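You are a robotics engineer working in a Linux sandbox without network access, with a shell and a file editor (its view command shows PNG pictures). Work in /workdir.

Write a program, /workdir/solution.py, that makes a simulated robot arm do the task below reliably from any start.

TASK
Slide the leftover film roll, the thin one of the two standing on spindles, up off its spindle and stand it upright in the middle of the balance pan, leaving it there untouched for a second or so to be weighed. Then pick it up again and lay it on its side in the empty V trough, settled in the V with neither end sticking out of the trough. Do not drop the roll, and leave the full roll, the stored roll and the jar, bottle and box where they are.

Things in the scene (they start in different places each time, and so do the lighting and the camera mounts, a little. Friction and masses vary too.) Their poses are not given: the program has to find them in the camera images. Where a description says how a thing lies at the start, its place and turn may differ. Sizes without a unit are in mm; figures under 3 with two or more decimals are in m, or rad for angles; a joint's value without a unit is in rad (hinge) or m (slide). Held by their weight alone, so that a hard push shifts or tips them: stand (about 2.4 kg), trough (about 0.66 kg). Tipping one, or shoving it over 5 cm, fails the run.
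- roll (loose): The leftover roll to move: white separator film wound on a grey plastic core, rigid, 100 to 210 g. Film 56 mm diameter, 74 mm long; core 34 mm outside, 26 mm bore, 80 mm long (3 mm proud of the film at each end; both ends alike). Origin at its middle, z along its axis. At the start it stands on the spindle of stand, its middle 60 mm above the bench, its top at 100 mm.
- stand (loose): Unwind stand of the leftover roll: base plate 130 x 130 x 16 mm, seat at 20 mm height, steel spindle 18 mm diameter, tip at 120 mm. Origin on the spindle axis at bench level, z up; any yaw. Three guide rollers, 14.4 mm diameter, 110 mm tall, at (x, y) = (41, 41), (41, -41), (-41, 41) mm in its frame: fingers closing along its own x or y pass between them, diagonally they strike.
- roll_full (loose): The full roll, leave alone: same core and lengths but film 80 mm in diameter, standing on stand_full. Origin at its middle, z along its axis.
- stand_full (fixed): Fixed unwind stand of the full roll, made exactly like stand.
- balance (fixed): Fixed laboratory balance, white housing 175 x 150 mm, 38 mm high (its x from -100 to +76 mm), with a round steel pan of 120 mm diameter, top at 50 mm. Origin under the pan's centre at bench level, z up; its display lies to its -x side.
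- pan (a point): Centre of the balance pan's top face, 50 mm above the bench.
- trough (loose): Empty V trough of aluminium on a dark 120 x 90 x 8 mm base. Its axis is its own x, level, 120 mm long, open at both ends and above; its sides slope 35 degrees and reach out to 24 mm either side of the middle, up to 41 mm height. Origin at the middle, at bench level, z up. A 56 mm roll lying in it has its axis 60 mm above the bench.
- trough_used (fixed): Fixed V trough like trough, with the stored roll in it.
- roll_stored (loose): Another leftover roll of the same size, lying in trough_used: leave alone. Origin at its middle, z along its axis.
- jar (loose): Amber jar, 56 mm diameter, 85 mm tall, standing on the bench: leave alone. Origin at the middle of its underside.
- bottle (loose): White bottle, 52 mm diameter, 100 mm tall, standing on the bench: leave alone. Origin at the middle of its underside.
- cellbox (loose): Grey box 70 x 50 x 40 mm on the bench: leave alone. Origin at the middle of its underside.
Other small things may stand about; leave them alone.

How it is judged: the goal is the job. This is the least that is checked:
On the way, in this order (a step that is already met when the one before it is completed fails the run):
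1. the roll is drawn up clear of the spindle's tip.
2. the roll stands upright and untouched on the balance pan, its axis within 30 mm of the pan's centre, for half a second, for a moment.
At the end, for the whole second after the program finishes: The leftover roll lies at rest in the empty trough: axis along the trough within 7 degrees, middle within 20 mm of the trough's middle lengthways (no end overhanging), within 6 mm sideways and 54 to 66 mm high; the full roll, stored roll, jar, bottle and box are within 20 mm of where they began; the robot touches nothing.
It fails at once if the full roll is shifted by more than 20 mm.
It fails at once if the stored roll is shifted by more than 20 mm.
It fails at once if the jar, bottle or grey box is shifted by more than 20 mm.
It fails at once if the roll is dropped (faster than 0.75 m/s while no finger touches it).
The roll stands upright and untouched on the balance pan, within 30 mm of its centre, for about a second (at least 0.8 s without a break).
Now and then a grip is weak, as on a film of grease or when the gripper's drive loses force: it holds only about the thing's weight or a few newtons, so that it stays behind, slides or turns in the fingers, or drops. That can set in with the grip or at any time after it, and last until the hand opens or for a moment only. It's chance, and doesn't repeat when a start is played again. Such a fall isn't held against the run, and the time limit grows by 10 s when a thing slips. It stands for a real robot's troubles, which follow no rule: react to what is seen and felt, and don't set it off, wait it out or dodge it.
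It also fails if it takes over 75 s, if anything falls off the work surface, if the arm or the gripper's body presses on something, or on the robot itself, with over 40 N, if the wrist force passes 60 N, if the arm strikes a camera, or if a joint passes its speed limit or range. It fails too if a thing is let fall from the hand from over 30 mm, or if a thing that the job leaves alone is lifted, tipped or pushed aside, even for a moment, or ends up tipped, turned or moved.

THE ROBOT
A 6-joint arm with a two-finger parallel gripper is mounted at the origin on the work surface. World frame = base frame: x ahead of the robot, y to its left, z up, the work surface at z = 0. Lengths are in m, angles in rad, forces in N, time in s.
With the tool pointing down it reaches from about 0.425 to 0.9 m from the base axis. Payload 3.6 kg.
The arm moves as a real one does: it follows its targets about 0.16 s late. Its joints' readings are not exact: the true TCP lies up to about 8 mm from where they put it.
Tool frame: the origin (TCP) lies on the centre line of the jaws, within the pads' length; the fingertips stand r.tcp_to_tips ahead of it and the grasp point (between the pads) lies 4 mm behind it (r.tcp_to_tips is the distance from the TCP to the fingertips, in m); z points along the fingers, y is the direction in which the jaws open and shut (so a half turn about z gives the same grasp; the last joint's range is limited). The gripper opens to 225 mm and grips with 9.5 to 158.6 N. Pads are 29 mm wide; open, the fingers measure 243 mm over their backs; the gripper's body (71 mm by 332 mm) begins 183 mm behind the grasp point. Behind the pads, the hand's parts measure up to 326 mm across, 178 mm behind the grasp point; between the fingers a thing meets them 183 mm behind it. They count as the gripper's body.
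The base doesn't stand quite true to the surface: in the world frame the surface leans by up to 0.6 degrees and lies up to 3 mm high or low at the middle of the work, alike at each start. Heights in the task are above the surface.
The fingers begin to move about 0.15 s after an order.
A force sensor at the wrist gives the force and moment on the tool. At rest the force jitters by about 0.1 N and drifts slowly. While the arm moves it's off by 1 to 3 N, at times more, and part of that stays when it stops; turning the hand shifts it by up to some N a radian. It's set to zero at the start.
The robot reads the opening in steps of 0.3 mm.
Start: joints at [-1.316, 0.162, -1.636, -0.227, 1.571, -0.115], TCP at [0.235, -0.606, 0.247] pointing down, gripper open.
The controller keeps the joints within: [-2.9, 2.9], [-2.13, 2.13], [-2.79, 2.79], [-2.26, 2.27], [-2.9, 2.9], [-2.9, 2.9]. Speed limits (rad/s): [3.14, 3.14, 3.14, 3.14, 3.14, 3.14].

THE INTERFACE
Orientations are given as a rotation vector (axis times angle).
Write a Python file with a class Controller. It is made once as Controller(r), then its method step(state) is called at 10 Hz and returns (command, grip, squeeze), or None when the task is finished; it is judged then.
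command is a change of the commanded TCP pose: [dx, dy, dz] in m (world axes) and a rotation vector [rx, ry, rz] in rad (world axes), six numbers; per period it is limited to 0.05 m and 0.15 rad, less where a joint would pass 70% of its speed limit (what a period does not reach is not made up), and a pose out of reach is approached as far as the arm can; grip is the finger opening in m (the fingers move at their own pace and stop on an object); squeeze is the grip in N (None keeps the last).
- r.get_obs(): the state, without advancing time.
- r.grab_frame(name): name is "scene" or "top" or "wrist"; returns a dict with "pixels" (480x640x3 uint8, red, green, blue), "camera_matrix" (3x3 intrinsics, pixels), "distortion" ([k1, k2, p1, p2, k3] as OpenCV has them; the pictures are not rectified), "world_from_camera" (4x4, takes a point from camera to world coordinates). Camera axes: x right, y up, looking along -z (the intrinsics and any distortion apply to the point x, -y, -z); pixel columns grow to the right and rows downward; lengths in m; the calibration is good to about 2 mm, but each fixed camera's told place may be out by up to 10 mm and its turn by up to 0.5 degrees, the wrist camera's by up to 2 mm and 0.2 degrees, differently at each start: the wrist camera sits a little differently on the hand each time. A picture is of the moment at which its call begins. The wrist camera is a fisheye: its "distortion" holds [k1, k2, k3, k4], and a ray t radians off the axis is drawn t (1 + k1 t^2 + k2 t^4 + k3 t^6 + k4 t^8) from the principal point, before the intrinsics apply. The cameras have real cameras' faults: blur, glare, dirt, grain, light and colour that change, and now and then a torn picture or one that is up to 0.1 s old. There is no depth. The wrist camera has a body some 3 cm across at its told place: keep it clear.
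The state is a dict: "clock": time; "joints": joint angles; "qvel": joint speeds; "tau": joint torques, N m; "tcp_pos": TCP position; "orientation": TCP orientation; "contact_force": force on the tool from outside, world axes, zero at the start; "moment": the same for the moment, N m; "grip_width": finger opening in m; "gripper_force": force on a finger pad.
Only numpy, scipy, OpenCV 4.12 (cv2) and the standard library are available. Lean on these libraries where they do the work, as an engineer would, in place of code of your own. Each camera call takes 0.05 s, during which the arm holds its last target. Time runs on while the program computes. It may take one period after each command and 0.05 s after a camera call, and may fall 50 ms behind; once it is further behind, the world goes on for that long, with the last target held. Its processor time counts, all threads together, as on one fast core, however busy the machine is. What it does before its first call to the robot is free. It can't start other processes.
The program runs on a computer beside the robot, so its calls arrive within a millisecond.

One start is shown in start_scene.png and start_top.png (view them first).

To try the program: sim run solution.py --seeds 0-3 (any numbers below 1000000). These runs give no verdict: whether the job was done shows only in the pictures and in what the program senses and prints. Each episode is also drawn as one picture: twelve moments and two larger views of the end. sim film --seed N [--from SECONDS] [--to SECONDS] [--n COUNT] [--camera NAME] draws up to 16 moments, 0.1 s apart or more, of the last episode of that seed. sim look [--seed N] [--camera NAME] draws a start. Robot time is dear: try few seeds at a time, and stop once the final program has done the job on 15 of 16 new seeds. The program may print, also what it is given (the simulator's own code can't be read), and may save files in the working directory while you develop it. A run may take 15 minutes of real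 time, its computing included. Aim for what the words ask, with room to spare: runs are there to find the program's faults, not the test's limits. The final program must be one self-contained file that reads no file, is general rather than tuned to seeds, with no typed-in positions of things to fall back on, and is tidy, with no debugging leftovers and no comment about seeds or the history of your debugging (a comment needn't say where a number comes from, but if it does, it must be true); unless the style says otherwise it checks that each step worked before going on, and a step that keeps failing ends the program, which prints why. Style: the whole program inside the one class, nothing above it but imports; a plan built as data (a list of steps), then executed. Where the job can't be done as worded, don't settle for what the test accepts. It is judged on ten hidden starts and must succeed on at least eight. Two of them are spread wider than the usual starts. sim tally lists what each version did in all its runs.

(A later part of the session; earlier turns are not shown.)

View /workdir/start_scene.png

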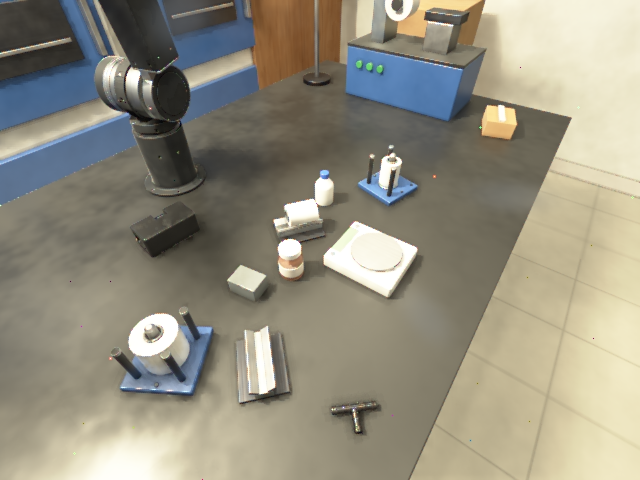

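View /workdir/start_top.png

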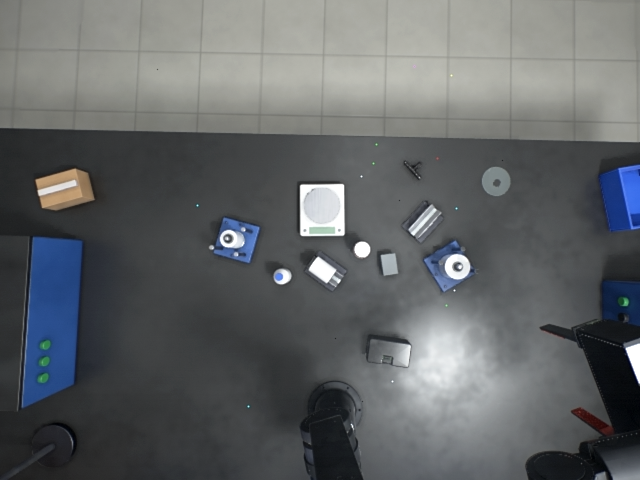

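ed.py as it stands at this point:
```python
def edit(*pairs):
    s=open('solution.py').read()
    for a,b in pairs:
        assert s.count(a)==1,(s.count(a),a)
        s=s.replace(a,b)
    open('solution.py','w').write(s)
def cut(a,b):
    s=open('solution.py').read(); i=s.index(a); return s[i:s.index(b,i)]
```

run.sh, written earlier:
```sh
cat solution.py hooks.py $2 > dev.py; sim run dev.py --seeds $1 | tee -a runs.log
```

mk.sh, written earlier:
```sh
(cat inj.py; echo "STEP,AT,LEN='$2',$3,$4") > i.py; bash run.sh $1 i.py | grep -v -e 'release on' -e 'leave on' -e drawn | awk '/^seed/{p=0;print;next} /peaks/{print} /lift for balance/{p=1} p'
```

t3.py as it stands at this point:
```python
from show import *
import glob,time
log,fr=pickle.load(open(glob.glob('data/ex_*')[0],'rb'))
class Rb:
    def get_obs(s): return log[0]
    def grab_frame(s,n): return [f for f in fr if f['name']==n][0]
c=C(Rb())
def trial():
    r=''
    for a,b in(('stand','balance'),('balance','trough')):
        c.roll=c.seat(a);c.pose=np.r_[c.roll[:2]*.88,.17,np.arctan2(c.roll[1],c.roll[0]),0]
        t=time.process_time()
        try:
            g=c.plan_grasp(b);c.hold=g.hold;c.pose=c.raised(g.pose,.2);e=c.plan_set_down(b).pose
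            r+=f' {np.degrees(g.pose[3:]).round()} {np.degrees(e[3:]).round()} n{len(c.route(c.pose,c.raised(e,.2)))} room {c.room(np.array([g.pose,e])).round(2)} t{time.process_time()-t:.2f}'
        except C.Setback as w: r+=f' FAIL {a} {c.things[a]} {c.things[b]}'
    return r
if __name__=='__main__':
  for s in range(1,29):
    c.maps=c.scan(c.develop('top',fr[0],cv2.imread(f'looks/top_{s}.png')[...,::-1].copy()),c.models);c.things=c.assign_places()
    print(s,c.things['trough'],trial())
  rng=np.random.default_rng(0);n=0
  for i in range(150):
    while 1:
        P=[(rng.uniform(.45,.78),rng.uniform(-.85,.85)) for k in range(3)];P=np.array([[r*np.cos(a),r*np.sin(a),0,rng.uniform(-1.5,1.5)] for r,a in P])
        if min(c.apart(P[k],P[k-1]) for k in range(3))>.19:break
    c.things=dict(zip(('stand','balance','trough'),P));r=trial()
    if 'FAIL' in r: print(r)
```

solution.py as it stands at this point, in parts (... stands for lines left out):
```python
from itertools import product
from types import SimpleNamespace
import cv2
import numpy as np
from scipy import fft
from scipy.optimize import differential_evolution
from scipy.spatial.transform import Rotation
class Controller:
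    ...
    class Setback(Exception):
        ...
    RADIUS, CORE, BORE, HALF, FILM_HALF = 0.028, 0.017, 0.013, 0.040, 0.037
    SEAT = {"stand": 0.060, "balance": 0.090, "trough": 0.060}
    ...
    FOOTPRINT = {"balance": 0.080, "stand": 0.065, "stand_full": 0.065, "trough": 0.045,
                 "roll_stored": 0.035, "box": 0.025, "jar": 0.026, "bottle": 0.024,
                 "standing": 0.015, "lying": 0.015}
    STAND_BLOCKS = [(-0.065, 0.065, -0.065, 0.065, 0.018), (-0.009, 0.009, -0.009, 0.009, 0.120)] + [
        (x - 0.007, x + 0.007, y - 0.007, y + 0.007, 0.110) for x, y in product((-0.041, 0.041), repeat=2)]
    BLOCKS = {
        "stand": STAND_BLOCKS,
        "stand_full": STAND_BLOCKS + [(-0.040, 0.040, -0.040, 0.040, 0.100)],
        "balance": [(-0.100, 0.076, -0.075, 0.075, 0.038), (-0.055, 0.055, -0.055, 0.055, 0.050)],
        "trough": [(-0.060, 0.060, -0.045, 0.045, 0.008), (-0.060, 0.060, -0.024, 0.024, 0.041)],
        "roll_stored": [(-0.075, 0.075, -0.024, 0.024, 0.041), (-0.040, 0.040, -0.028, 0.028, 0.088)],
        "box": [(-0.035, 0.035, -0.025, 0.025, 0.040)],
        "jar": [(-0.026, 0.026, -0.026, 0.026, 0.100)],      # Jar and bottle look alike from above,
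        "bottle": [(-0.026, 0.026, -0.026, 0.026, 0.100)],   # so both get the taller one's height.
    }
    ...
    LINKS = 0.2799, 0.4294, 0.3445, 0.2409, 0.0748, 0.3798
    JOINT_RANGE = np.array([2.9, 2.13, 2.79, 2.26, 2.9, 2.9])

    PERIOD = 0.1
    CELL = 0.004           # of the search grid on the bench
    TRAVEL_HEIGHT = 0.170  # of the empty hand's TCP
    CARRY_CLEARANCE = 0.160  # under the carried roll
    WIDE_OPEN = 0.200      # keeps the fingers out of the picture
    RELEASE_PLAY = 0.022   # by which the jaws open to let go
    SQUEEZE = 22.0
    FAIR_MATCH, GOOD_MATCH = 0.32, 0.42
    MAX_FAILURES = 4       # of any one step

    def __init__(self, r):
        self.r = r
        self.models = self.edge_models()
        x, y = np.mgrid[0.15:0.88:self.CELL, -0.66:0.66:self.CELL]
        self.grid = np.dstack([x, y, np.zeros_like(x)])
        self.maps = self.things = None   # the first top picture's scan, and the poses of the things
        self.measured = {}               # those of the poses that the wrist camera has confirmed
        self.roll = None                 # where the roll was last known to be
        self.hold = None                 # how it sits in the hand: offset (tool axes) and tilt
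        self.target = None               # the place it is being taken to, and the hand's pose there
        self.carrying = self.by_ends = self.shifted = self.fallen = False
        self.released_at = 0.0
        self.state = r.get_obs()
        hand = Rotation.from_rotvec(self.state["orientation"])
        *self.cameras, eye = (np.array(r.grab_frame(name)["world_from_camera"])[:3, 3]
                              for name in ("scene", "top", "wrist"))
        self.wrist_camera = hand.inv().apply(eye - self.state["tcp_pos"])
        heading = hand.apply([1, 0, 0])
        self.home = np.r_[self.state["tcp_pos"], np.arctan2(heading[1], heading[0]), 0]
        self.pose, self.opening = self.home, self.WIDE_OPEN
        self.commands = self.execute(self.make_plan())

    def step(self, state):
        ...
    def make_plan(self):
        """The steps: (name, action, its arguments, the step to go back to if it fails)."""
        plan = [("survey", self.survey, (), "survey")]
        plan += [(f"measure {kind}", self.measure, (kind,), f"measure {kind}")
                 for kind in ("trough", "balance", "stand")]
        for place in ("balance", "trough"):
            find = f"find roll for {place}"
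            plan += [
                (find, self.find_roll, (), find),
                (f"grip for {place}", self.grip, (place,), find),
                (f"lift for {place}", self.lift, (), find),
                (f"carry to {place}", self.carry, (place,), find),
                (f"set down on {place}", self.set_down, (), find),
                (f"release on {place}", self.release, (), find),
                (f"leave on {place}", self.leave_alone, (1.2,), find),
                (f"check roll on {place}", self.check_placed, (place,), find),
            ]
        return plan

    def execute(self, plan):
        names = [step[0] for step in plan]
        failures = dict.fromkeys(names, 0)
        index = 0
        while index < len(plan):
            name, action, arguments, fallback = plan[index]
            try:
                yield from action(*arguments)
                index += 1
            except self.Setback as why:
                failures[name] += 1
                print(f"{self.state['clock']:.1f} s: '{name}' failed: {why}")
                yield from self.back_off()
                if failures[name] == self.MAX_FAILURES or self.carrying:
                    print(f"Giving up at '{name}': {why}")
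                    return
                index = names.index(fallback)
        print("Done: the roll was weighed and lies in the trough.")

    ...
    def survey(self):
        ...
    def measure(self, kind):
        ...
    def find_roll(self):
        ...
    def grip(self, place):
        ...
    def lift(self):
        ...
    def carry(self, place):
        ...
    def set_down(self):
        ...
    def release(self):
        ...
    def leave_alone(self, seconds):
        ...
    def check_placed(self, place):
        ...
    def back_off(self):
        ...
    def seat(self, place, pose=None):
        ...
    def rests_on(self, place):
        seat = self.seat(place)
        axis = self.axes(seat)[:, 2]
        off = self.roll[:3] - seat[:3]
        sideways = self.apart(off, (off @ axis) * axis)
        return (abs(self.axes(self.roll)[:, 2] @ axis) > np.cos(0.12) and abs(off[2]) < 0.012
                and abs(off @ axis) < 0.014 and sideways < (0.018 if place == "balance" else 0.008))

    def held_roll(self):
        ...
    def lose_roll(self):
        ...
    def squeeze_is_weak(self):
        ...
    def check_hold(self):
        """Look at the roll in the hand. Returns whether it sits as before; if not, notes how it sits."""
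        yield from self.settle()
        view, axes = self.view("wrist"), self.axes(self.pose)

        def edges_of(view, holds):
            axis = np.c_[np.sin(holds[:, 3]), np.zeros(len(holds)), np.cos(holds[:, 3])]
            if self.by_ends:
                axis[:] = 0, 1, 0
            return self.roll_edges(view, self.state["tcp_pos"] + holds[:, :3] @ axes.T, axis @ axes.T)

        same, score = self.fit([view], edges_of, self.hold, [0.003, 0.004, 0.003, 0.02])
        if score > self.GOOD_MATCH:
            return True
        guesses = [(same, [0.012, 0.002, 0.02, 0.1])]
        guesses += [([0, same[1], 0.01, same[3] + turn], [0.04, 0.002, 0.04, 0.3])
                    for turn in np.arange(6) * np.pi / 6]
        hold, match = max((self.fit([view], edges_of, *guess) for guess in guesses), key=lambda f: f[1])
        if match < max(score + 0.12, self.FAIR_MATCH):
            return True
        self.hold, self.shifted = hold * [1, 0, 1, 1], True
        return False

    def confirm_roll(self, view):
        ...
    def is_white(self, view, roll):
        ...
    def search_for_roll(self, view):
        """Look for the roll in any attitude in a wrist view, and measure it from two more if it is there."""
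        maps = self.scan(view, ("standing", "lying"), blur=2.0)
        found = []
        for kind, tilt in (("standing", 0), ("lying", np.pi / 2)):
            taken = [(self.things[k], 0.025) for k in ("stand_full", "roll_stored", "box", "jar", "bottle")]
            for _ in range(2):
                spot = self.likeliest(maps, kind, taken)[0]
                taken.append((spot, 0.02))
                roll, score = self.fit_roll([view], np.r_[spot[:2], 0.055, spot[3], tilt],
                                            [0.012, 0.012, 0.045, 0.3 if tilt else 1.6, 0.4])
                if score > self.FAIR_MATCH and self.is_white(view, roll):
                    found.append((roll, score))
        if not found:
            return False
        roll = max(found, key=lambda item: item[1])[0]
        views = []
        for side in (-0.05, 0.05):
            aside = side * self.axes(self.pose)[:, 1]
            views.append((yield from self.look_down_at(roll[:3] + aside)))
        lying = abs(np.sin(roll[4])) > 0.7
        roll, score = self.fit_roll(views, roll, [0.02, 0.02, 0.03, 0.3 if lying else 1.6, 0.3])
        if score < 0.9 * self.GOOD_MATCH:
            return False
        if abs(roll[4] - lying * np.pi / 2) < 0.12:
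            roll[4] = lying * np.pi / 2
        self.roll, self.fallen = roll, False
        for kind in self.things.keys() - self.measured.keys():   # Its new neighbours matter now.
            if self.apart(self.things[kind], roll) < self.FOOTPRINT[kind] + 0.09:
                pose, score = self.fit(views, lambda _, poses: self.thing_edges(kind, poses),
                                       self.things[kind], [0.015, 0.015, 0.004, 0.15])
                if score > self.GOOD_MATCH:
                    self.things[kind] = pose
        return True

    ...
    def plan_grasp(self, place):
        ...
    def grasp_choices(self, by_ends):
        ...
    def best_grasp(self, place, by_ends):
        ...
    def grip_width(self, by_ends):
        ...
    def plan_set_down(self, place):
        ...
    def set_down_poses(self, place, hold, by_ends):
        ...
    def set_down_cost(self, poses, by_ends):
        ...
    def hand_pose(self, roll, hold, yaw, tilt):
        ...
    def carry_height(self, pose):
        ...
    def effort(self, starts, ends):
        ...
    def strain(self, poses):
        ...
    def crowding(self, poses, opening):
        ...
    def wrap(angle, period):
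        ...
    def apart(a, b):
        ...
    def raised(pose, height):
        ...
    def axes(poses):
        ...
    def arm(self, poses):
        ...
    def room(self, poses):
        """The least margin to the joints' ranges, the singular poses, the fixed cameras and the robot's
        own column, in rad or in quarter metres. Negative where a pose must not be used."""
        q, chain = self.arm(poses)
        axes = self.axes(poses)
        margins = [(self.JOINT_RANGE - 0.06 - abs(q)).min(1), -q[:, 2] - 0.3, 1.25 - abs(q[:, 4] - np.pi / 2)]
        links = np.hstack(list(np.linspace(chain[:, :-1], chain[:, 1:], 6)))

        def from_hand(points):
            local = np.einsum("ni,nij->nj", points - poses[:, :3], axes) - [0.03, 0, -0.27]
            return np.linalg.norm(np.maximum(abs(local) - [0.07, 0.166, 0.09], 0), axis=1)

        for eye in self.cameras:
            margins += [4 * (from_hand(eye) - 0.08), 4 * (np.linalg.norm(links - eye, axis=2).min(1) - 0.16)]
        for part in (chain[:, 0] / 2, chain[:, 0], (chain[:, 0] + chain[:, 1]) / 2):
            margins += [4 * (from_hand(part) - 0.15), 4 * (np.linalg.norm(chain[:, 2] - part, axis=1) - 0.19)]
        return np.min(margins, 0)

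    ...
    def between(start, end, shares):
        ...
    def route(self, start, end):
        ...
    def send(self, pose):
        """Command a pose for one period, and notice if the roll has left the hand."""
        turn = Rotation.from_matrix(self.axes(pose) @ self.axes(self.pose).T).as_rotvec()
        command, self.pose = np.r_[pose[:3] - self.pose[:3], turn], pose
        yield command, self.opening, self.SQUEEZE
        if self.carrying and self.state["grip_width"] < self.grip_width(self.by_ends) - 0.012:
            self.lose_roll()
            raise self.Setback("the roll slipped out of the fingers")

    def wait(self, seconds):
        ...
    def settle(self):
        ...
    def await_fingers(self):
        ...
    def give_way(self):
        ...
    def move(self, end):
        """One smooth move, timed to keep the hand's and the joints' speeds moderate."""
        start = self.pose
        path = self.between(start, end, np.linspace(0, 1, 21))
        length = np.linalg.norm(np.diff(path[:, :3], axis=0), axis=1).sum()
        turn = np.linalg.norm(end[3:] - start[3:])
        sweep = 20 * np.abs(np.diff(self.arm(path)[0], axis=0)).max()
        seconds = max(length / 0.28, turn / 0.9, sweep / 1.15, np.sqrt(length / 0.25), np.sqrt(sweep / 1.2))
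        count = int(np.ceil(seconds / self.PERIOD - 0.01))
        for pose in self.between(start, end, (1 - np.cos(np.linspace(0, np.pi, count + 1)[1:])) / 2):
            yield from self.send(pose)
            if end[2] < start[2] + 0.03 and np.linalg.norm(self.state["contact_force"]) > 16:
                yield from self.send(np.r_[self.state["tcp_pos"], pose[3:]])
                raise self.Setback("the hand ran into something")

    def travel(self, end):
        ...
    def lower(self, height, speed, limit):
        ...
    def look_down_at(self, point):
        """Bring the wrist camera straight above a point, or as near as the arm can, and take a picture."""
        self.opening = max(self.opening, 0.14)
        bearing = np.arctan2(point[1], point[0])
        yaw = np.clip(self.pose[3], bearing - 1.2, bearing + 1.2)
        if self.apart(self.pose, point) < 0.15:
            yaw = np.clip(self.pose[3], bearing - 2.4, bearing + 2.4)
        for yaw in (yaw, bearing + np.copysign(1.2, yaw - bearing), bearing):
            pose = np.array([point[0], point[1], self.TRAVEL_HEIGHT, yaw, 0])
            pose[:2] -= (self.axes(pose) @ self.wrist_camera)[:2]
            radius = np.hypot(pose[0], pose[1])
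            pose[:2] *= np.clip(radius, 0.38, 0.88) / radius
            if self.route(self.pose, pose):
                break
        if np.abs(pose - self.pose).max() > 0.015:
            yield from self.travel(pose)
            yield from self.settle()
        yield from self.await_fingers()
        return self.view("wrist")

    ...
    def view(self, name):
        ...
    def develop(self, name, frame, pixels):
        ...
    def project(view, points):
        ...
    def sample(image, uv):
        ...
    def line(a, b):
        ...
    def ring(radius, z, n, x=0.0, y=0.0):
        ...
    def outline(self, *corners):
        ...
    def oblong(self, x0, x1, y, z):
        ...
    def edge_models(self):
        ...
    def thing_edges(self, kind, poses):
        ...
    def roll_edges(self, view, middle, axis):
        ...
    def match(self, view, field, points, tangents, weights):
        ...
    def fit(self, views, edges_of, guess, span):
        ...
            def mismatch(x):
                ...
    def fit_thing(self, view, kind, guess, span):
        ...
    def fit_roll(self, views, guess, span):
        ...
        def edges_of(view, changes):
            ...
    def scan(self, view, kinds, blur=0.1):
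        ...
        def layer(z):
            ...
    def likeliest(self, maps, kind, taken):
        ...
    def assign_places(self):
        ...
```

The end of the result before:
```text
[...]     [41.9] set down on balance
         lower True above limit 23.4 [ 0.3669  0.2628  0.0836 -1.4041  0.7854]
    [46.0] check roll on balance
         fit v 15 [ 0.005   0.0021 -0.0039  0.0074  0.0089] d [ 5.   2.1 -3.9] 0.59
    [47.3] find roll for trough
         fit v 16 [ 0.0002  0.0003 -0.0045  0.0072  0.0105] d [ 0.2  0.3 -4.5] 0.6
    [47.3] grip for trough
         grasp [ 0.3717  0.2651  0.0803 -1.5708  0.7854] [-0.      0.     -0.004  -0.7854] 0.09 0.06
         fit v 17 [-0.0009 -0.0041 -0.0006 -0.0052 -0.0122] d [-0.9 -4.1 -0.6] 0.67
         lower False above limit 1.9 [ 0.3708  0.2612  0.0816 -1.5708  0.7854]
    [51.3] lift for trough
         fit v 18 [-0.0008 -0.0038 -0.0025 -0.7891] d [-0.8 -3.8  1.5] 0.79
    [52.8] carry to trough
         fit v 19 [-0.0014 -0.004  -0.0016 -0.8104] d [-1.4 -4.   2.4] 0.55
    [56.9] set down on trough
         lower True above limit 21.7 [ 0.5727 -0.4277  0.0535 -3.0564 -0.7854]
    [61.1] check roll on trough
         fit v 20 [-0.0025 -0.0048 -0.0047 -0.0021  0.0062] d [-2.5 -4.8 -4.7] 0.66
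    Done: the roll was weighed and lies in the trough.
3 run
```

```bash
cd /workdir; cat > t6.py <<'E'
from t3 import *
import solution,inspect,textwrap
src=textwrap.dedent(inspect.getsource(C.is_white)).replace('> 0.5 *','/');exec(src)
for s in range(5,16):
  L,V,F,th=load(s);o=[]
  for f in V:
    if f['name']=='wrist' and f['cur'][:4] in('find','chec'):
        v=c.develop('wrist',f,f['pixels']);p,sc=c.fit_roll([v],f['roll'],[.02,.02,.008,.1,.01])
        if sc>.45:o.append(round(float(is_white(c,v,p)),2))
  print(s,o)
L,V,F,th=load(15);f=V[7];v=c.develop('wrist',f,f['pixels']);I=v.pixels[...,::-1].copy()
for i,sc,(p,t,w) in F:
  if i==7 and sc>.4:
    for u in c.project(v,p[0][w[0]>.001]): cv2.circle(I,tuple(u.astype(int).tolist()),1,(0,255,0),-1)
cv2.imwrite('m.png',np.hstack([I,V[8]['pixels'][...,::-1]]))
E
python3 t6.py
cat > turn.py <<'E'

_D=Controller
class Controller(_D):
    """development only: grips at another tilt than the program believes, as if the roll had turned"""
    done=()
    def plan_grasp(s,p):
        g=super().plan_grasp(p)
        if p not in s.done:
            s.done+=(p,); g.pose[4]+= 0.2 if p=='balance' else -np.sign(g.pose[4])*0.3
        return g
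E
bash run.sh 16 turn.py | grep -v -e 'release on' -e 'leave on'; bash mk.sh 17-18 'carry to trough' 14 2 | awk '/^seed/{p=0;print;next} /peaks/{print} /carry to trough/{p=1} p'
```

View /workdir/m.png

```text
5 [0.91, 0.96, 0.96, 0.91, 0.91, 0.9]
6 [1.0, 0.99, 0.99, 0.92]
7 [0.91, 0.99, 0.99, 0.98]
8 [0.99, 0.98, 0.97, 0.96]
9 [1.0, 1.0, 1.0, 0.84]
10 [1.0, 0.99, 0.99, 0.99]
11 [0.98, 0.97, 0.97, 0.96]
12 [1.0, 0.99, 0.98, 0.98, 0.78]
13 [0.99, 1.0, 1.0, 0.97, 0.98, 0.98]
14 [0.99, 1.0, 1.0, 1.0]
15 [0.99, 0.97, 0.97, 0.86]
seed 16: ran (42.41 s, 3.96 s of it while the program computed)
  peaks (forces smoothed over 0.04 s; joint_speed as a share of its limit): {'wrist_N': 21.37, 'joint_speed': 0.49}
  printed:
    ID 218494383433901
    [0.1] survey
    [0.2] measure trough
         fit v 1 [ 0.5133 -0.0908 -0.0059  2.3733] d [ 3.3 13.2 -5.9] 0.58
         fit v 1 [ 0.0172 -0.0038  0.0074  0.0055  0.0145] d [17.2 -3.8  7.4] 0.34
    [3.4] measure balance
         fit v 2 [ 0.6669 -0.2512 -0.0113  0.3459] d [  1.6  -0.4 -11.3] 0.7
    [5.0] measure stand
         fit v 3 [ 0.5382 -0.4239 -0.012   0.9554] d [  4.1   3.1 -12. ] 0.67
         fit v 3 [ 0.5377 -0.4229 -0.015   0.9528] d [-0.5  1.  -3. ] 0.48
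    [6.5] find roll for balance
         fit v 4 [ 0.     -0.0002  0.0023  0.0052  0.0077] d [ 0.  -0.2  2.3] 0.76
    [6.5] grip for balance
         grasp [ 0.5383 -0.4242  0.038  -0.6154  0.    ] [ 0.    0.   -0.01  0.  ] 0.084 0.01
         fit v 5 [-0.0007 -0.0008  0.0006  0.0009 -0.0121] d [-0.7 -0.8  0.6] 0.67
         lower False above limit 1.0 [ 0.5375 -0.425   0.0385 -0.6154  0.2   ]
    [11.2] lift for balance
         fit v 6 [ 0.0037 -0.0003 -0.0063 -0.0249] d [ 3.7 -0.3  3.7] 0.26
         fit v 6 [ 0.0044 -0.0008 -0.0124 -0.1443] d [ 0.7 -0.5 -6.1] 0.53
         fit v 6 [ 0.0024 -0.0005 -0.0109 -0.1935] d [  2.4  -0.2 -20.9] 0.58
         fit v 6 [ 0.0218  0.0012 -0.0335  0.131 ] d [ 21.8   1.5 -43.5] 0.39
         fit v 6 [ 0.0121 -0.0026 -0.0143  1.3771] d [ 12.1  -2.2 -24.3] 0.3
         fit v 6 [ 0.0157 -0.0006 -0.017   1.5137] d [ 15.7  -0.2 -27. ] 0.38
         fit v 6 [-0.0117  0.0001 -0.0344  2.3548] d [-11.7   0.5 -44.4] 0.42
         fit v 6 [-0.0053 -0.001  -0.0117  2.7217] d [ -5.3  -0.7 -21.7] 0.58
    [13.0] carry to balance
         fit v 7 [ 0.0009 -0.0009 -0.0077 -0.192 ] d [-1.5 -0.9  3.2] 0.53
    [16.2] set down on balance
         lower True above limit 36.5 [ 0.6666 -0.2511  0.0688 -0.4395  0.1935]
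    [21.7] check roll on balance
         fit v 8 [ 0.0002  0.0007 -0.0023  0.0071  0.0006] d [ 0.2  0.7 -2.3] 0.64
    [22.6] find roll for trough
         fit v 9 [ 0.0001 -0.0003 -0.0037  0.0019 -0.0022] d [ 0.1 -0.3 -3.7] 0.62
    [22.6] grip for trough
         grasp [ 0.6672 -0.2539  0.0762 -1.5708  0.9163] [-0.      0.     -0.004  -0.9163] 0.09 0.05
         fit v 10 [ 0.001  -0.0024 -0.0005  0.0158  0.0015] d [ 1.  -2.4 -0.5] 0.61
         lower False above limit 1.0 [ 0.6682 -0.2564  0.0765 -1.5708  0.6163]
    [27.3] lift for trough
         fit v 11 [-0.0037  0.0015 -0.0077 -0.8913] d [-3.7  1.5 -3.7] 0.2
         fit v 11 [-0.0038 -0.0008 -0.0139 -0.7674] d [-0.1 -2.3 -6.2] 0.57
         fit v 11 [-0.0018 -0.0009 -0.0037 -0.6247] d [ -1.8  -2.5 -13.7] 0.68
         fit v 11 [-0.0018 -0.0009 -0.0038 -0.6244] d [ -1.8  -2.5 -13.8] 0.68
         fit v 11 [ 0.0057 -0.0008  0.0278 -0.1777] d [ 5.7 -2.4 17.8] 0.47
         fit v 11 [-0.011  -0.0001 -0.0352  0.8396] d [-11.   -1.6 -45.2] 0.38
         fit v 11 [-0.0109 -0.     -0.0353  0.8383] d [-10.9  -1.6 -45.3] 0.38
         fit v 11 [-0.0126 -0.0007 -0.028   2.0831] d [-12.6  -2.2 -38. ] 0.39
    [28.8] carry to trough
         fit v 12 [-0.0039 -0.0012 -0.0004 -0.6494] d [-2.1 -1.2  3.3] 0.48
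    [33.4] set down on trough
         lower True above limit 39.7 [ 0.5119 -0.0894  0.0552 -0.7683 -0.9464]
    [38.5] check roll on trough
         fit v 13 [-0.0006 -0.0006 -0.0017  0.0101 -0.0087] d [-0.6 -0.6 -1.7] 0.68
    Done: the roll was weighed and lies in the trough.
seed 16 drawn, picture: /workdir/pics/film_18_16.png
1 run
seed 17: ran (53.23 s, 3.03 s of it while the program computed)
  peaks (forces smoothed over 0.04 s; joint_speed as a share of its limit): {'wrist_N': 10.68, 'joint_speed': 0.37}
    [30.1] carry to trough
    32.2 s: 'carry to trough' failed: the roll slipped out of the fingers
    [33.3] find roll for trough
         fit v 12 [-0.0072  0.0033 -0.0373 -0.4831 -0.1485] d [ -7.2   3.3 -37.3] 0.27
         fit v 12 [ 0.0021  0.0121  0.0007 -0.3932 -0.4001] d [ 2.1 12.1  0.7] 0.36
         fit v 12 [-0.003  -0.0093 -0.0352 -0.0794 -0.0666] d [ -3.   -9.3 -35.2] 0.7
         fit v 12 [-0.0056 -0.0045 -0.0079  0.148  -0.3515] d [-5.6 -4.5 -7.9] 0.47
         fit v 13 [-0.0006 -0.0013  0.0041 -0.0026  0.0638] d [-0.6 -1.3  4.1] 0.71
    [37.6] grip for trough
         grasp [ 0.7875  0.0269  0.0193 -0.082   0.    ] [-0.      0.     -0.004  -1.5708] 0.09 0.02
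         fit v 15 [ 0.0009  0.0008 -0.0004 -0.0016 -0.0119] d [ 0.9  0.8 -0.4] 0.64
         lower False above limit 0.7 [ 0.7883  0.0277  0.0188 -0.082   0.    ]
    [41.9] lift for trough
         fit v 16 [-0.0001 -0.0011 -0.0018 -1.5705] d [-0.1 -1.1  2.2] 0.58
    [43.9] carry to trough
         fit v 17 [-0.0005 -0.0012 -0.0018 -1.5858] d [-0.5 -1.2  2.2] 0.59
    [46.4] set down on trough
         lower True above limit 22.1 [ 0.6295 -0.2354  0.0512 -0.335   0.    ]
    [50.6] check roll on trough
         fit v 18 [ 0.001   0.0015  0.0007 -0.0019  0.0122] d [1.  1.5 0.7] 0.7
    Done: the roll was weighed and lies in the trough.
seed 18: ran (54.08 s, 3.17 s of it while the program computed)
  peaks (forces smoothed over 0.04 s; joint_speed as a share of its limit): {'wrist_N': 13.15, 'joint_speed': 0.39}
    [31.4] carry to trough
    33.5 s: 'carry to trough' failed: the roll slipped out of the fingers
    [34.6] find roll for trough
         fit v 12 [-0.002   0.0007 -0.0438 -0.25    0.0394] d [ -2.    0.7 -43.8] 0.5
         fit v 12 [-0.0043  0.0133 -0.0543 -1.1172 -0.3067] d [ -4.3  13.3 -54.3] 0.23
         fit v 12 [-0.0029 -0.0005 -0.0413 -0.0773  0.0186] d [ -2.9  -0.5 -41.3] 0.54
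         fit v 12 [-0.0054  0.0052 -0.0443  0.0064  0.2489] d [ -5.4   5.2 -44.3] 0.4
         fit v 13 [-0.0005  0.0043  0.01    0.013   0.0453] d [-0.5  4.3 10. ] 0.7
    [38.7] grip for trough
         grasp [ 0.5625  0.1451  0.0213 -1.2424 -0.1309] [-0.      0.     -0.004  -1.4399] 0.09 0.02
         fit v 15 [ 0.002  -0.0004 -0.0006  0.0048  0.0116] d [ 2.  -0.4 -0.6] 0.68
         lower False above limit 0.8 [ 0.5644  0.1449  0.0205 -1.2424 -0.1309]
    [42.8] lift for trough
         fit v 16 [-0.0004 -0.0009 -0.0015 -1.4648] d [-0.4 -0.9  2.5] 0.57
    [44.8] carry to trough
         fit v 17 [-0.0002 -0.0003 -0.0017 -1.4647] d [-0.2 -0.3  2.3] 0.59
    [47.4] set down on trough
         lower True above limit 23.9 [ 0.3867  0.4041  0.0559 -0.6078 -0.1309]
    [51.5] check roll on trough
         fit v 18 [ 0.0004 -0.0002 -0.0015 -0.0057  0.011 ] d [ 0.4 -0.2 -1.5] 0.69
    Done: the roll was weighed and lies in the trough.
2 run
```

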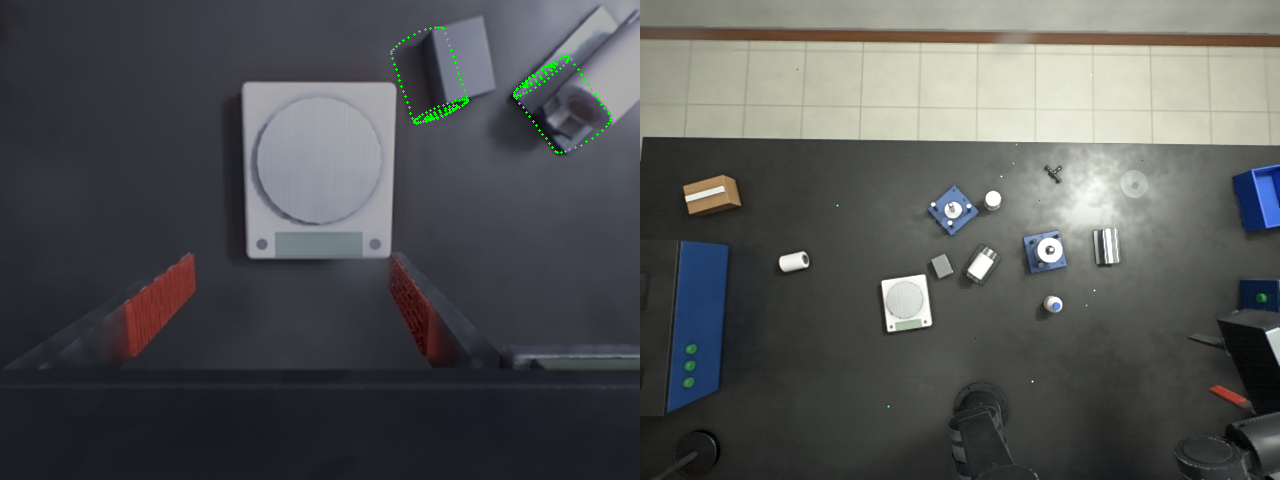

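```bash
cd /workdir; python3 - <<'E'
from ed import *
edit(
("        if score < 0.9 * self.GOOD_MATCH:\n",'        if score < self.SURE_MATCH or roll[2] < 0.005 or self.apart(roll, self.things["roll_stored"]) < 0.04:\n'),
("FAIR_MATCH, GOOD_MATCH = 0.32, 0.42","FAIR_MATCH, GOOD_MATCH, SURE_MATCH = 0.32, 0.42, 0.48"),
("hold, match = max((self.fit([view], edges_of, *guess) for guess in guesses), key=lambda f: f[1])",
 "hold, match = max((self.fit([view], edges_of, *guess) for guess in guesses),\n                          key=lambda found: found[1] - 0.08 * abs(np.sin(found[0][3] - same[3])))"),
('else 0.008))','else 0.012))'),
('''                if failures[name] == self.MAX_FAILURES or self.carrying:
                    print(f"Giving up at '{name}': {why}")''','''                late = self.state["clock"] + self.RETRY_TIME > self.time_limit
                if late or failures[name] == self.MAX_FAILURES:
                    print(f"Giving up at '{name}', out of {'time' if late else 'tries'}: {why}")'''),
("    MAX_FAILURES = 4       # of any one step\n","    MAX_FAILURES = 4       # of any one step\n    RETRY_TIME = 12.0      # the least that gripping and placing again takes\n"),
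("        self.released_at = 0.0","        self.released_at, self.time_limit = 0.0, 75.0"),
('''            raise self.Setback("the roll slipped out''','''            self.time_limit += 10
            raise self.Setback("the roll slipped out'''),
("        start = self.pose\n",'        start, rest = self.pose, np.array(self.state["contact_force"])\n'),
('end[2] < start[2] + 0.03 and np.linalg.norm(self.state["contact_force"]) > 16','end[2] < start[2] - 0.02 and np.linalg.norm(self.state["contact_force"] - rest) > 15'),
("joints' speeds moderate.\"\"\"","joints' speeds moderate. A descent stops at a bump.\"\"\""),
("    WIDE_OPEN = 0.200 ","    WIDE_OPEN = 0.140 "),
("self.opening = max(self.opening, 0.14)","self.opening = self.WIDE_OPEN"),
("x, y = np.mgrid[0.15:0.88:self.CELL, -0.66:0.66:self.CELL]","x, y = np.mgrid[0.15:0.88:self.CELL, -0.70:0.70:self.CELL]"),
)
E
cat > t7.py <<'E'
from t3 import *
import collections
for s in range(1,29):
    c.maps=c.scan(c.develop('top',fr[0],cv2.imread(f'looks/top_{s}.png')[...,::-1].copy()),c.FOOTPRINT);t=c.assign_places()
    far=[k for k in t if abs(t[k][1])>.52 or t[k][0]<.33]
    if far: print(s,far)
c.view=lambda n:None;c.await_fingers=lambda:iter(())
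mx=np.zeros(3)
def go(g):
    q=c.arm(c.pose[None])[0]
    for cmd,_,_ in g:
        q2=c.arm(c.pose[None])[0];mx[:]=np.maximum(mx,[np.linalg.norm(cmd[:3]),np.linalg.norm(cmd[3:]),abs(q2-q).max()]);q=q2
rng=np.random.default_rng(1);n=0
for i in range(300):
    while 1:
        P=[(rng.uniform(.42,.82),rng.uniform(-.95,.95)) for k in range(3)];P=np.array([[r*np.cos(a),r*np.sin(a),-.008,rng.uniform(-1.5,1.5)] for r,a in P])
        if min(c.apart(P[k],P[k-1]) for k in range(3))>.18:break
    c.things=dict(zip(('stand','balance','trough'),P));c.pose=c.home
    try:
        for k in('trough','balance','stand'): at=('look',k);go(c.look_down_at(c.things[k]))
        for a,b in(('stand','balance'),('balance','trough')):
            at=('grasp',a,b);c.roll=c.seat(a);g=c.plan_grasp(b);c.hold=g.hold;go(c.travel(c.raised(g.pose,.17)));go(c.move(g.pose));go(c.move(c.raised(g.pose,c.carry_height(g.pose))))
            at=('put',b);e=c.plan_set_down(b);assert e.kind==b;e=e.pose;go(c.travel(c.raised(e,c.carry_height(e))));go(c.travel(e));go(c.move(c.raised(e,.17)))
            at=('check',b);go(c.look_down_at(c.seat(b)))
    except (C.Setback,AssertionError) as w: n+=1;print(at,[c.things[k].round(2) for k in at[1:]],w)
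print(n,mx)
E
OMP_NUM_THREADS=1 python3 t7.py; sed -n 1,345p solution.py
```

```text
21 ['roll_stored']
28 ['roll_stored']
('grasp', 'stand', 'balance') [array([ 0.72, -0.38, -0.01,  0.59]), array([ 0.36, -0.38, -0.01, -1.11])] the roll cannot be reached without touching something else
('grasp', 'balance', 'trough') [array([ 0.62, -0.49, -0.01,  1.21]), array([ 0.73, -0.35, -0.01, -1.43])] the roll cannot be reached without touching something else
('grasp', 'stand', 'balance') [array([ 0.7 , -0.39, -0.01, -1.1 ]), array([ 0.64,  0.05, -0.01, -0.38])] the roll cannot be reached without touching something else
('grasp', 'stand', 'balance') [array([ 0.71, -0.39, -0.01,  0.8 ]), array([ 0.51, -0.27, -0.01, -1.47])] the roll cannot be reached without touching something else
('grasp', 'stand', 'balance') [array([ 0.71, -0.37, -0.01,  0.44]), array([ 0.42,  0.21, -0.01,  1.33])] the roll cannot be reached without touching something else
('check', 'balance') [array([ 0.72, -0.39, -0.01, -1.36])] there is no safe way to [ 0.65 -0.33  0.17 -0.49  0.  ]
6 [0.045  0.1412 0.1789]
from itertools import product
from types import SimpleNamespace

import cv2
import numpy as np
from scipy import fft
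from scipy.optimize import differential_evolution
from scipy.spatial.transform import Rotation


class Controller:
    """Takes the thin film roll off its spindle, weighs it upright and lays it in the empty trough.

    Things are found by matching their known edges: roughly in the top camera, then closely in the
    wrist camera. The roll is turned over by gripping it with the hand tilted one way and setting it
    down with the hand tilted the other way.

    The jaws always open level, so a hand pose is (x, y, z, yaw, tilt), where tilt 0 points down.
    A thing's pose is (x, y, z, yaw). The roll's pose is written like the hand's, with its axis in
    place of the fingers. Steps are generators that yield one command per period.
    """

    class Setback(Exception):
        """A step found that it had not worked."""

    # The roll, and the heights of its middle when it rests on things.
    RADIUS, CORE, BORE, HALF, FILM_HALF = 0.028, 0.017, 0.013, 0.040, 0.037
    SEAT = {"stand": 0.060, "balance": 0.090, "trough": 0.060}
    # The bench each thing takes up at least (a radius), and its bulk as blocks (x0, x1, y0, y1, top).
    FOOTPRINT = {"balance": 0.080, "stand": 0.065, "stand_full": 0.065, "trough": 0.045,
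                 "roll_stored": 0.035, "box": 0.025, "jar": 0.026, "bottle": 0.024,
                 "standing": 0.015, "lying": 0.015}
    STAND_BLOCKS = [(-0.065, 0.065, -0.065, 0.065, 0.018), (-0.009, 0.009, -0.009, 0.009, 0.120)] + [
        (x - 0.007, x + 0.007, y - 0.007, y + 0.007, 0.110) for x, y in product((-0.041, 0.041), repeat=2)]
    BLOCKS = {
        "stand": STAND_BLOCKS,
        "stand_full": STAND_BLOCKS + [(-0.040, 0.040, -0.040, 0.040, 0.100)],
        "balance": [(-0.100, 0.076, -0.075, 0.075, 0.038), (-0.055, 0.055, -0.055, 0.055, 0.050)],
        "trough": [(-0.060, 0.060, -0.045, 0.045, 0.008), (-0.060, 0.060, -0.024, 0.024, 0.041)],
        "roll_stored": [(-0.075, 0.075, -0.024, 0.024, 0.041), (-0.040, 0.040, -0.028, 0.028, 0.088)],
        "box": [(-0.035, 0.035, -0.025, 0.025, 0.040)],
        "jar": [(-0.026, 0.026, -0.026, 0.026, 0.100)],      # Jar and bottle look alike from above,
        "bottle": [(-0.026, 0.026, -0.026, 0.026, 0.100)],   # so both get the taller one's height.
    }
    # The arm: shoulder height, upper arm, forearm, wrist link, sideways offset, wrist to TCP.
    LINKS = 0.2799, 0.4294, 0.3445, 0.2409, 0.0748, 0.3798
    JOINT_RANGE = np.array([2.9, 2.13, 2.79, 2.26, 2.9, 2.9])

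    PERIOD = 0.1
    CELL = 0.004           # of the search grid on the bench
    TRAVEL_HEIGHT = 0.170  # of the empty hand's TCP
    CARRY_CLEARANCE = 0.160  # under the carried roll
    WIDE_OPEN = 0.140      # keeps the fingers out of the picture
    RELEASE_PLAY = 0.022   # by which the jaws open to let go
    SQUEEZE = 22.0
    FAIR_MATCH, GOOD_MATCH, SURE_MATCH = 0.32, 0.42, 0.48
    MAX_FAILURES = 4       # of any one step
    RETRY_TIME = 12.0      # the least that gripping and placing again takes

    def __init__(self, r):
        self.r = r
        self.models = self.edge_models()
        x, y = np.mgrid[0.15:0.88:self.CELL, -0.70:0.70:self.CELL]
        self.grid = np.dstack([x, y, np.zeros_like(x)])
        self.maps = self.things = None   # the first top picture's scan, and the poses of the things
        self.measured = {}               # those of the poses that the wrist camera has confirmed
        self.roll = None                 # where the roll was last known to be
        self.hold = None                 # how it sits in the hand: offset (tool axes) and tilt
        self.target = None               # the place it is being taken to, and the hand's pose there
        self.carrying = self.by_ends = self.shifted = self.fallen = False
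        self.released_at, self.time_limit = 0.0, 75.0
        self.state = r.get_obs()
        hand = Rotation.from_rotvec(self.state["orientation"])
        *self.cameras, eye = (np.array(r.grab_frame(name)["world_from_camera"])[:3, 3]
                              for name in ("scene", "top", "wrist"))
        self.wrist_camera = hand.inv().apply(eye - self.state["tcp_pos"])
        heading = hand.apply([1, 0, 0])
        self.home = np.r_[self.state["tcp_pos"], np.arctan2(heading[1], heading[0]), 0]
        self.pose, self.opening = self.home, self.WIDE_OPEN
        self.commands = self.execute(self.make_plan())

    def step(self, state):
        self.state = state
        return next(self.commands, None)

    # ------------------------------------------------------------------ the plan

    def make_plan(self):
        """The steps: (name, action, its arguments, the step to go back to if it fails)."""
        plan = [("survey", self.survey, (), "survey")]
        plan += [(f"measure {kind}", self.measure, (kind,), f"measure {kind}")
                 for kind in ("trough", "balance", "stand")]
        for place in ("balance", "trough"):
            find = f"find roll for {place}"
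            plan += [
                (find, self.find_roll, (), find),
                (f"grip for {place}", self.grip, (place,), find),
                (f"lift for {place}", self.lift, (), find),
                (f"carry to {place}", self.carry, (place,), find),
                (f"set down on {place}", self.set_down, (), find),
                (f"release on {place}", self.release, (), find),
                (f"leave on {place}", self.leave_alone, (1.2,), find),
                (f"check roll on {place}", self.check_placed, (place,), find),
            ]
        return plan

    def execute(self, plan):
        names = [step[0] for step in plan]
        failures = dict.fromkeys(names, 0)
        index = 0
        while index < len(plan):
            name, action, arguments, fallback = plan[index]
            try:
                yield from action(*arguments)
                index += 1
            except self.Setback as why:
                failures[name] += 1
                print(f"{self.state['clock']:.1f} s: '{name}' failed: {why}")
                yield from self.back_off()
                late = self.state["clock"] + self.RETRY_TIME > self.time_limit
                if late or failures[name] == self.MAX_FAILURES:
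                    print(f"Giving up at '{name}', out of {'time' if late else 'tries'}: {why}")
                    return
                index = names.index(fallback)
        print("Done: the roll was weighed and lies in the trough.")

    # ------------------------------------------------------------------ the steps

    def survey(self):
        yield from self.wait(self.PERIOD)
        self.maps = self.scan(self.view("top"), self.FOOTPRINT)
        self.things = self.assign_places()
        for kind in ("balance", "stand", "trough"):
            if self.maps[kind][0].max() < 0.15:
                raise self.Setback(f"nothing in the top picture looks like the {kind}")

    def measure(self, kind):
        """Confirm and refine a thing's pose from straight above; if it isn't there, pick the next guess."""
        guess = self.things[kind]
        view = yield from self.look_down_at(guess)
        pose, score = self.fit_thing(view, kind, guess * [1, 1, 0, 1], [0.035, 0.035, 0.02, 0.2])
        rival = 0
        if kind == "stand":
            rival = self.fit_thing(view, "stand_full", pose, [0.01, 0.01, 0.015, 0.05])[1]
        if kind == "trough":
            rival = self.fit_roll([view], self.seat(kind, pose), [0.035, 0.035, 0.01, 0.15, 0.02])[1]
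        if kind == "balance":
            turned = [self.fit_thing(view, kind, pose + [0, 0, 0, k * np.pi / 2], [0.03, 0.03, 0.015, 0.1])
                      for k in (1, 2, 3) if score < 0.5]
            pose, score = max(turned + [(pose, score)], key=lambda found: found[1])
        if score > max(rival, self.FAIR_MATCH):
            self.things[kind] = self.measured[kind] = pose
            for other in self.things.keys() - self.measured.keys():   # They share the top camera's error.
                self.things[other][:3] += (pose - guess)[:3] / len(self.measured)
            if kind == "stand":
                self.roll = self.seat(kind)
            return
        self.maps[kind][0][self.apart(self.grid, guess) < 0.07] *= 0.5
        self.things = self.assign_places()
        raise self.Setback(f"what is there is not the {kind} (match {score:.2f}, look-alike {rival:.2f})")

    def find_roll(self):
        """See the roll where it should be, or else search near there, and then the whole bench."""
        view = yield from self.look_down_at(self.roll)
        if (not self.fallen and self.confirm_roll(view)) or (yield from self.search_for_roll(view)):
            return
        yield from self.travel(self.home)
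        now = self.scan(self.view("top"), ("standing", "lying"))
        new = {kind: (score - cv2.dilate(self.maps[kind][0], np.ones((3, 3))), yaw)
               for kind, (score, yaw) in now.items()}
        tried = []
        for _ in range(2):
            spot = max((self.likeliest(new, kind, tried) for kind in new), key=lambda found: found[1])[0]
            view = yield from self.look_down_at(spot)
            if (yield from self.search_for_roll(view)):
                return
            tried.append((spot, 0.06))
        raise self.Setback("the roll is nowhere to be seen")

    def grip(self, place):
        grasp = self.plan_grasp(place)
        self.hold, self.by_ends, self.opening, self.shifted = grasp.hold, grasp.by_ends, grasp.opening, False
        yield from self.travel(self.raised(grasp.pose, self.TRAVEL_HEIGHT))
        yield from self.await_fingers()
        above = 0.02 if self.rests_on("balance") else 0.06
        yield from self.move(self.raised(grasp.pose, self.roll[2] + above))
        yield from self.settle()
        seen, score = self.fit_roll([self.view("wrist")], self.roll, [0.017, 0.017, 0.0005, 0.02, 0.01])
        pose = grasp.pose.copy()
        if score > self.FAIR_MATCH:
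            pose[:3] += seen[:3] - self.roll[:3]
            yield from self.move(self.raised(pose, self.pose[2]))
        if (yield from self.lower(pose[2], 0.025 if grasp.crowding > 2.5 else 0.08, 5.0)):
            raise self.Setback("the fingers met something on the way down")
        self.opening = 0.03
        yield from self.await_fingers()
        if abs(self.state["grip_width"] - self.grip_width(self.by_ends)) > 0.005:
            raise self.Setback(f"the jaws stopped at {1000 * self.state['grip_width']:.0f} mm")
        if self.squeeze_is_weak():
            raise self.Setback("the fingers hardly press on the roll")
        self.carrying = True

    def lift(self):
        """Draw the roll straight up, giving way to sideways forces from the spindle."""
        bottom, top = self.pose[2], self.carry_height(self.pose)
        rest, rise, weak = self.state["contact_force"][2], 0.0, 0
        while self.pose[2] < top - 1e-6:
            if self.state["contact_force"][2] < rest - 25:
                raise self.Setback("the roll is stuck")
            weak = weak + 1 if self.squeeze_is_weak() else 0
            if weak > 1 and self.pose[2] < bottom + 0.05:   # Low enough to be put straight back.
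                yield from self.settle()
                yield from self.lower(bottom, 0.011, 3.0)
                self.lose_roll()
                raise self.Setback("the fingers lost their force")
            rise = min(rise + 0.003, 0.012, top - self.pose[2])
            yield from self.send(self.pose + self.give_way() + [0, 0, rise, 0, 0])
        yield from self.check_hold()

    def carry(self, place):
        """Bring the roll just above its place, and aim again if it has shifted in the fingers."""
        for _ in range(3):
            self.target = self.plan_set_down(place)
            end = self.target.pose
            if self.apart(self.pose, end) > 0.04 or abs(self.pose[3] - end[3]) > 0.2:
                yield from self.move(self.raised(self.pose, self.carry_height(self.pose)))
                yield from self.travel(self.raised(end, self.carry_height(end)))
            yield from self.travel(self.raised(end, end[2] + 0.04))
            if (yield from self.check_hold()):
                return
        raise self.Setback("the roll keeps shifting in the fingers")

    def set_down(self):
        """Lower the roll until it is felt to rest, or seen to be pushed back in a weak grip."""
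        pose = self.target.pose
        doubt = 0.030 if self.shifted else 0.015
        yield from self.move(self.raised(pose, pose[2] + doubt))
        yield from self.settle()
        touched = yield from self.lower(pose[2] - doubt - 0.005, 0.011, 2.0)
        if not touched and (yield from self.check_hold()):
            raise self.Setback("nothing was felt under the roll")
        self.roll = self.seat(self.target.kind)

    def release(self):
        self.carrying, self.opening = False, self.grip_width(self.by_ends) + self.RELEASE_PLAY
        yield from self.await_fingers()
        if self.state["grip_width"] < self.opening - 0.01:
            raise self.Setback("the jaws did not open")
        self.released_at = self.state["clock"]
        yield from self.move(self.raised(self.pose, self.TRAVEL_HEIGHT))

    def leave_alone(self, seconds):
        yield from self.wait(self.released_at + seconds - self.state["clock"])

    def check_placed(self, place):
        view = yield from self.look_down_at(self.roll)
        if not self.confirm_roll(view):
            yield from self.find_roll()
        if place == "trough" and not self.rests_on(place):   # The trough is loose and may have moved.
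            pose, score = self.fit_thing(view, "trough_loaded", self.things[place], [0.02, 0.02, 0.001, 0.2])
            if score > self.FAIR_MATCH:
                self.things[place] = pose
        if not self.rests_on(place):
            raise self.Setback(f"the roll is not resting properly on the {place}")

    def back_off(self):
        """After a setback: stop, put down the roll if it is still held, and lift the open hand clear."""
        try:
            yield from self.settle()
            if self.carrying:
                yield from self.lower(self.pose[2] - self.held_roll()[2] + 0.015, 0.011, 2.0)
                self.lose_roll()
        except self.Setback as why:
            print(f"While backing off: {why}")
        self.opening = max(self.opening, self.grip_width(self.by_ends) + self.RELEASE_PLAY)
        yield from self.await_fingers()
        yield from self.move(self.raised(self.pose, self.TRAVEL_HEIGHT))

    # ------------------------------------------------------------------ keeping track of the roll

    def seat(self, place, pose=None):
        """The roll's pose when it rests on a place."""
        x, y, z, yaw = self.things[place] if pose is None else pose
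        return np.array([x, y, z + self.SEAT[place], yaw, np.pi / 2 if place == "trough" else 0])

    def rests_on(self, place):
        seat = self.seat(place)
        axis = self.axes(seat)[:, 2]
        off = self.roll[:3] - seat[:3]
        sideways = self.apart(off, (off @ axis) * axis)
        return (abs(self.axes(self.roll)[:, 2] @ axis) > np.cos(0.12) and abs(off[2]) < 0.012
                and abs(off @ axis) < 0.014 and sideways < (0.018 if place == "balance" else 0.012))

    def held_roll(self):
        """The pose of the roll in the hand."""
        return np.r_[self.state["tcp_pos"] + self.axes(self.pose) @ self.hold[:3],
                     self.pose[3], self.pose[4] + self.hold[3]]

    def lose_roll(self):
        """The roll has left the hand unplanned: it is where it was gripped, or else must be searched for."""
        self.carrying = False
        if self.apart(self.held_roll(), self.roll) > 0.02:
            self.roll, self.fallen = self.held_roll(), True

    def squeeze_is_weak(self):
        return self.state["gripper_force"] < 0.3 * self.SQUEEZE

    def check_hold(self):
        """Look at the roll in the hand. Returns whether it sits as before; if not, notes how it sits."""
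        yield from self.settle()
        view, axes = self.view("wrist"), self.axes(self.pose)

        def edges_of(view, holds):
            axis = np.c_[np.sin(holds[:, 3]), np.zeros(len(holds)), np.cos(holds[:, 3])]
            if self.by_ends:
                axis[:] = 0, 1, 0
            return self.roll_edges(view, self.state["tcp_pos"] + holds[:, :3] @ axes.T, axis @ axes.T)

        same, score = self.fit([view], edges_of, self.hold, [0.003, 0.004, 0.003, 0.02])
        if score > self.GOOD_MATCH:
            return True
        guesses = [(same, [0.012, 0.002, 0.02, 0.1])]
        guesses += [([0, same[1], 0.01, same[3] + turn], [0.04, 0.002, 0.04, 0.3])
                    for turn in np.arange(6) * np.pi / 6]
        hold, match = max((self.fit([view], edges_of, *guess) for guess in guesses),
                          key=lambda found: found[1] - 0.08 * abs(np.sin(found[0][3] - same[3])))
        if match < max(score + 0.12, self.FAIR_MATCH):
            return True
        self.hold, self.shifted = hold * [1, 0, 1, 1], True
        return False

    def confirm_roll(self, view):
        """Whether the roll is about where it is thought to be; if so, its place is refined."""
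        lying = abs(np.sin(self.roll[4])) > 0.5
        pose, score = self.fit_roll([view], self.roll, [0.02, 0.02, 0.008, 0.15 if lying else 0.01, 0.01])
        if score > self.GOOD_MATCH and self.is_white(view, pose):
            self.roll = np.array([pose[0], pose[1], self.roll[2], pose[3], self.roll[4]])
            return True
        return False

    def is_white(self, view, roll):
        """Whether the upper side of a supposed roll is as bright as film, all over."""
        axes = self.axes(roll)
        if abs(axes[2, 2]) > 0.7:
            film = self.ring(0.023, self.FILM_HALF * np.sign(axes[2, 2]), 24)[:, :3]
```

```bash
cd /workdir; python3 - <<'E'
from ed import *
edit(
(cut("    PERIOD = 0.1","    def __init__"),'''    PERIOD = 0.1
    CELL = 0.004              # of the search grid on the bench
    TRAVEL_HEIGHT = 0.170     # of the empty hand's TCP
    CARRY_CLEARANCE = 0.160   # under the carried roll
    WIDE_OPEN = 0.140         # keeps the fingers out of the middle of the picture
    RELEASE_PLAY = 0.022      # by which the jaws open to let go
    SQUEEZE = 22.0
    FAIR_MATCH, GOOD_MATCH, SURE_MATCH = 0.32, 0.42, 0.48
    MAX_FAILURES = 4          # of any one step
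    RETRY_TIME = 12.0         # about the least that gripping and placing again takes

'''),
("        self.carrying = self.by_ends = self.shifted = self.fallen = False\n",'''        self.carrying = False            # whether it is in the hand,
        self.by_ends = False             # gripped by its ends rather than its sides,
        self.shifted = False             # has moved in the fingers,
        self.fallen = False              # or has fallen and not been found again
'''),
("min(1) - 0.16)]","min(1) - 0.14)]"))
E
cat > swap.py <<'E'

_D=Controller
class Controller(_D):
    """development only: makes the survey prefer the look-alikes"""
    def survey(s):
        yield from super().survey()
        t=s.things
        for k,o in (('trough','roll_stored'),('stand','stand_full')):
            m=s.maps[k][0];w=s.apart(s.grid,t[o])<.04;m[w]*=1.15*m.max()/m[w].max()
        s.things=s.assign_places()
E
bash run.sh 22 swap.py | grep -v -e 'release on' -e 'leave on' | (head -28; tail -5); awk 'length>120' solution.py; wc -l solution.py
```

```text
seed 22: ran (46.52 s, 3.27 s of it while the program computed)
  peaks (forces smoothed over 0.04 s; joint_speed as a share of its limit): {'wrist_N': 14.1, 'joint_speed': 0.44}
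  printed:
    ID 218780695821605
    [0.1] survey
    [0.2] measure trough
         fit v 1 [ 0.5309 -0.4342 -0.0068  2.9649] d [ 4.9  9.8 -6.8] 0.45
         fit v 1 [ 0.0074 -0.0018 -0.0011 -0.0028  0.022 ] d [ 7.4 -1.8 -1.1] 0.65
    2.4 s: 'measure trough' failed: what is there is not the trough (match 0.45, look-alike 0.65)
    [3.0] measure trough
         fit v 2 [ 0.6496  0.2709 -0.0069  0.6881] d [-4.4 10.9 -6.9] 0.62
         fit v 2 [0.0182 0.0029 0.0124 0.0058 0.0063] d [18.2  2.9 12.4] 0.34
    [5.9] measure balance
         fit v 3 [ 0.3663  0.2529 -0.0088  5.987 ] d [-3.3 -6.  -8.8] 0.72
    [7.8] measure stand
         fit v 4 [ 0.4527  0.0454 -0.0122  0.317 ] d [  4.7   1.6 -12.2] 0.54
         fit v 4 [ 0.453   0.0451 -0.0106  0.317 ] d [ 0.4 -0.3  1.6] 0.71
    9.4 s: 'measure stand' failed: what is there is not the stand (match 0.54, look-alike 0.71)
    [9.9] measure stand
         fit v 5 [ 0.6641 -0.0896 -0.0121  0.0328] d [ -1.9  10.4 -12.1] 0.74
         fit v 5 [ 0.6637 -0.0894 -0.0121  0.0322] d [-0.4  0.2 -0. ] 0.52
    [11.3] find roll for balance
         fit v 6 [ 0.0001 -0.0004  0.0012 -0.0076 -0.0038] d [ 0.1 -0.4  1.2] 0.74
    [11.3] grip for balance
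         grasp [ 0.6642 -0.09    0.0379  0.0328  0.    ] [ 0.    0.   -0.01  0.  ] 0.084 0.01
         fit v 7 [-0.0006 -0.0003  0.0006 -0.008   0.0124] d [-0.6 -0.3  0.6] 0.73
         lower False above limit 1.0 [ 0.6638 -0.0903  0.0386  0.0328  0.    ]
    [15.7] lift for balance
892 solution.py
```

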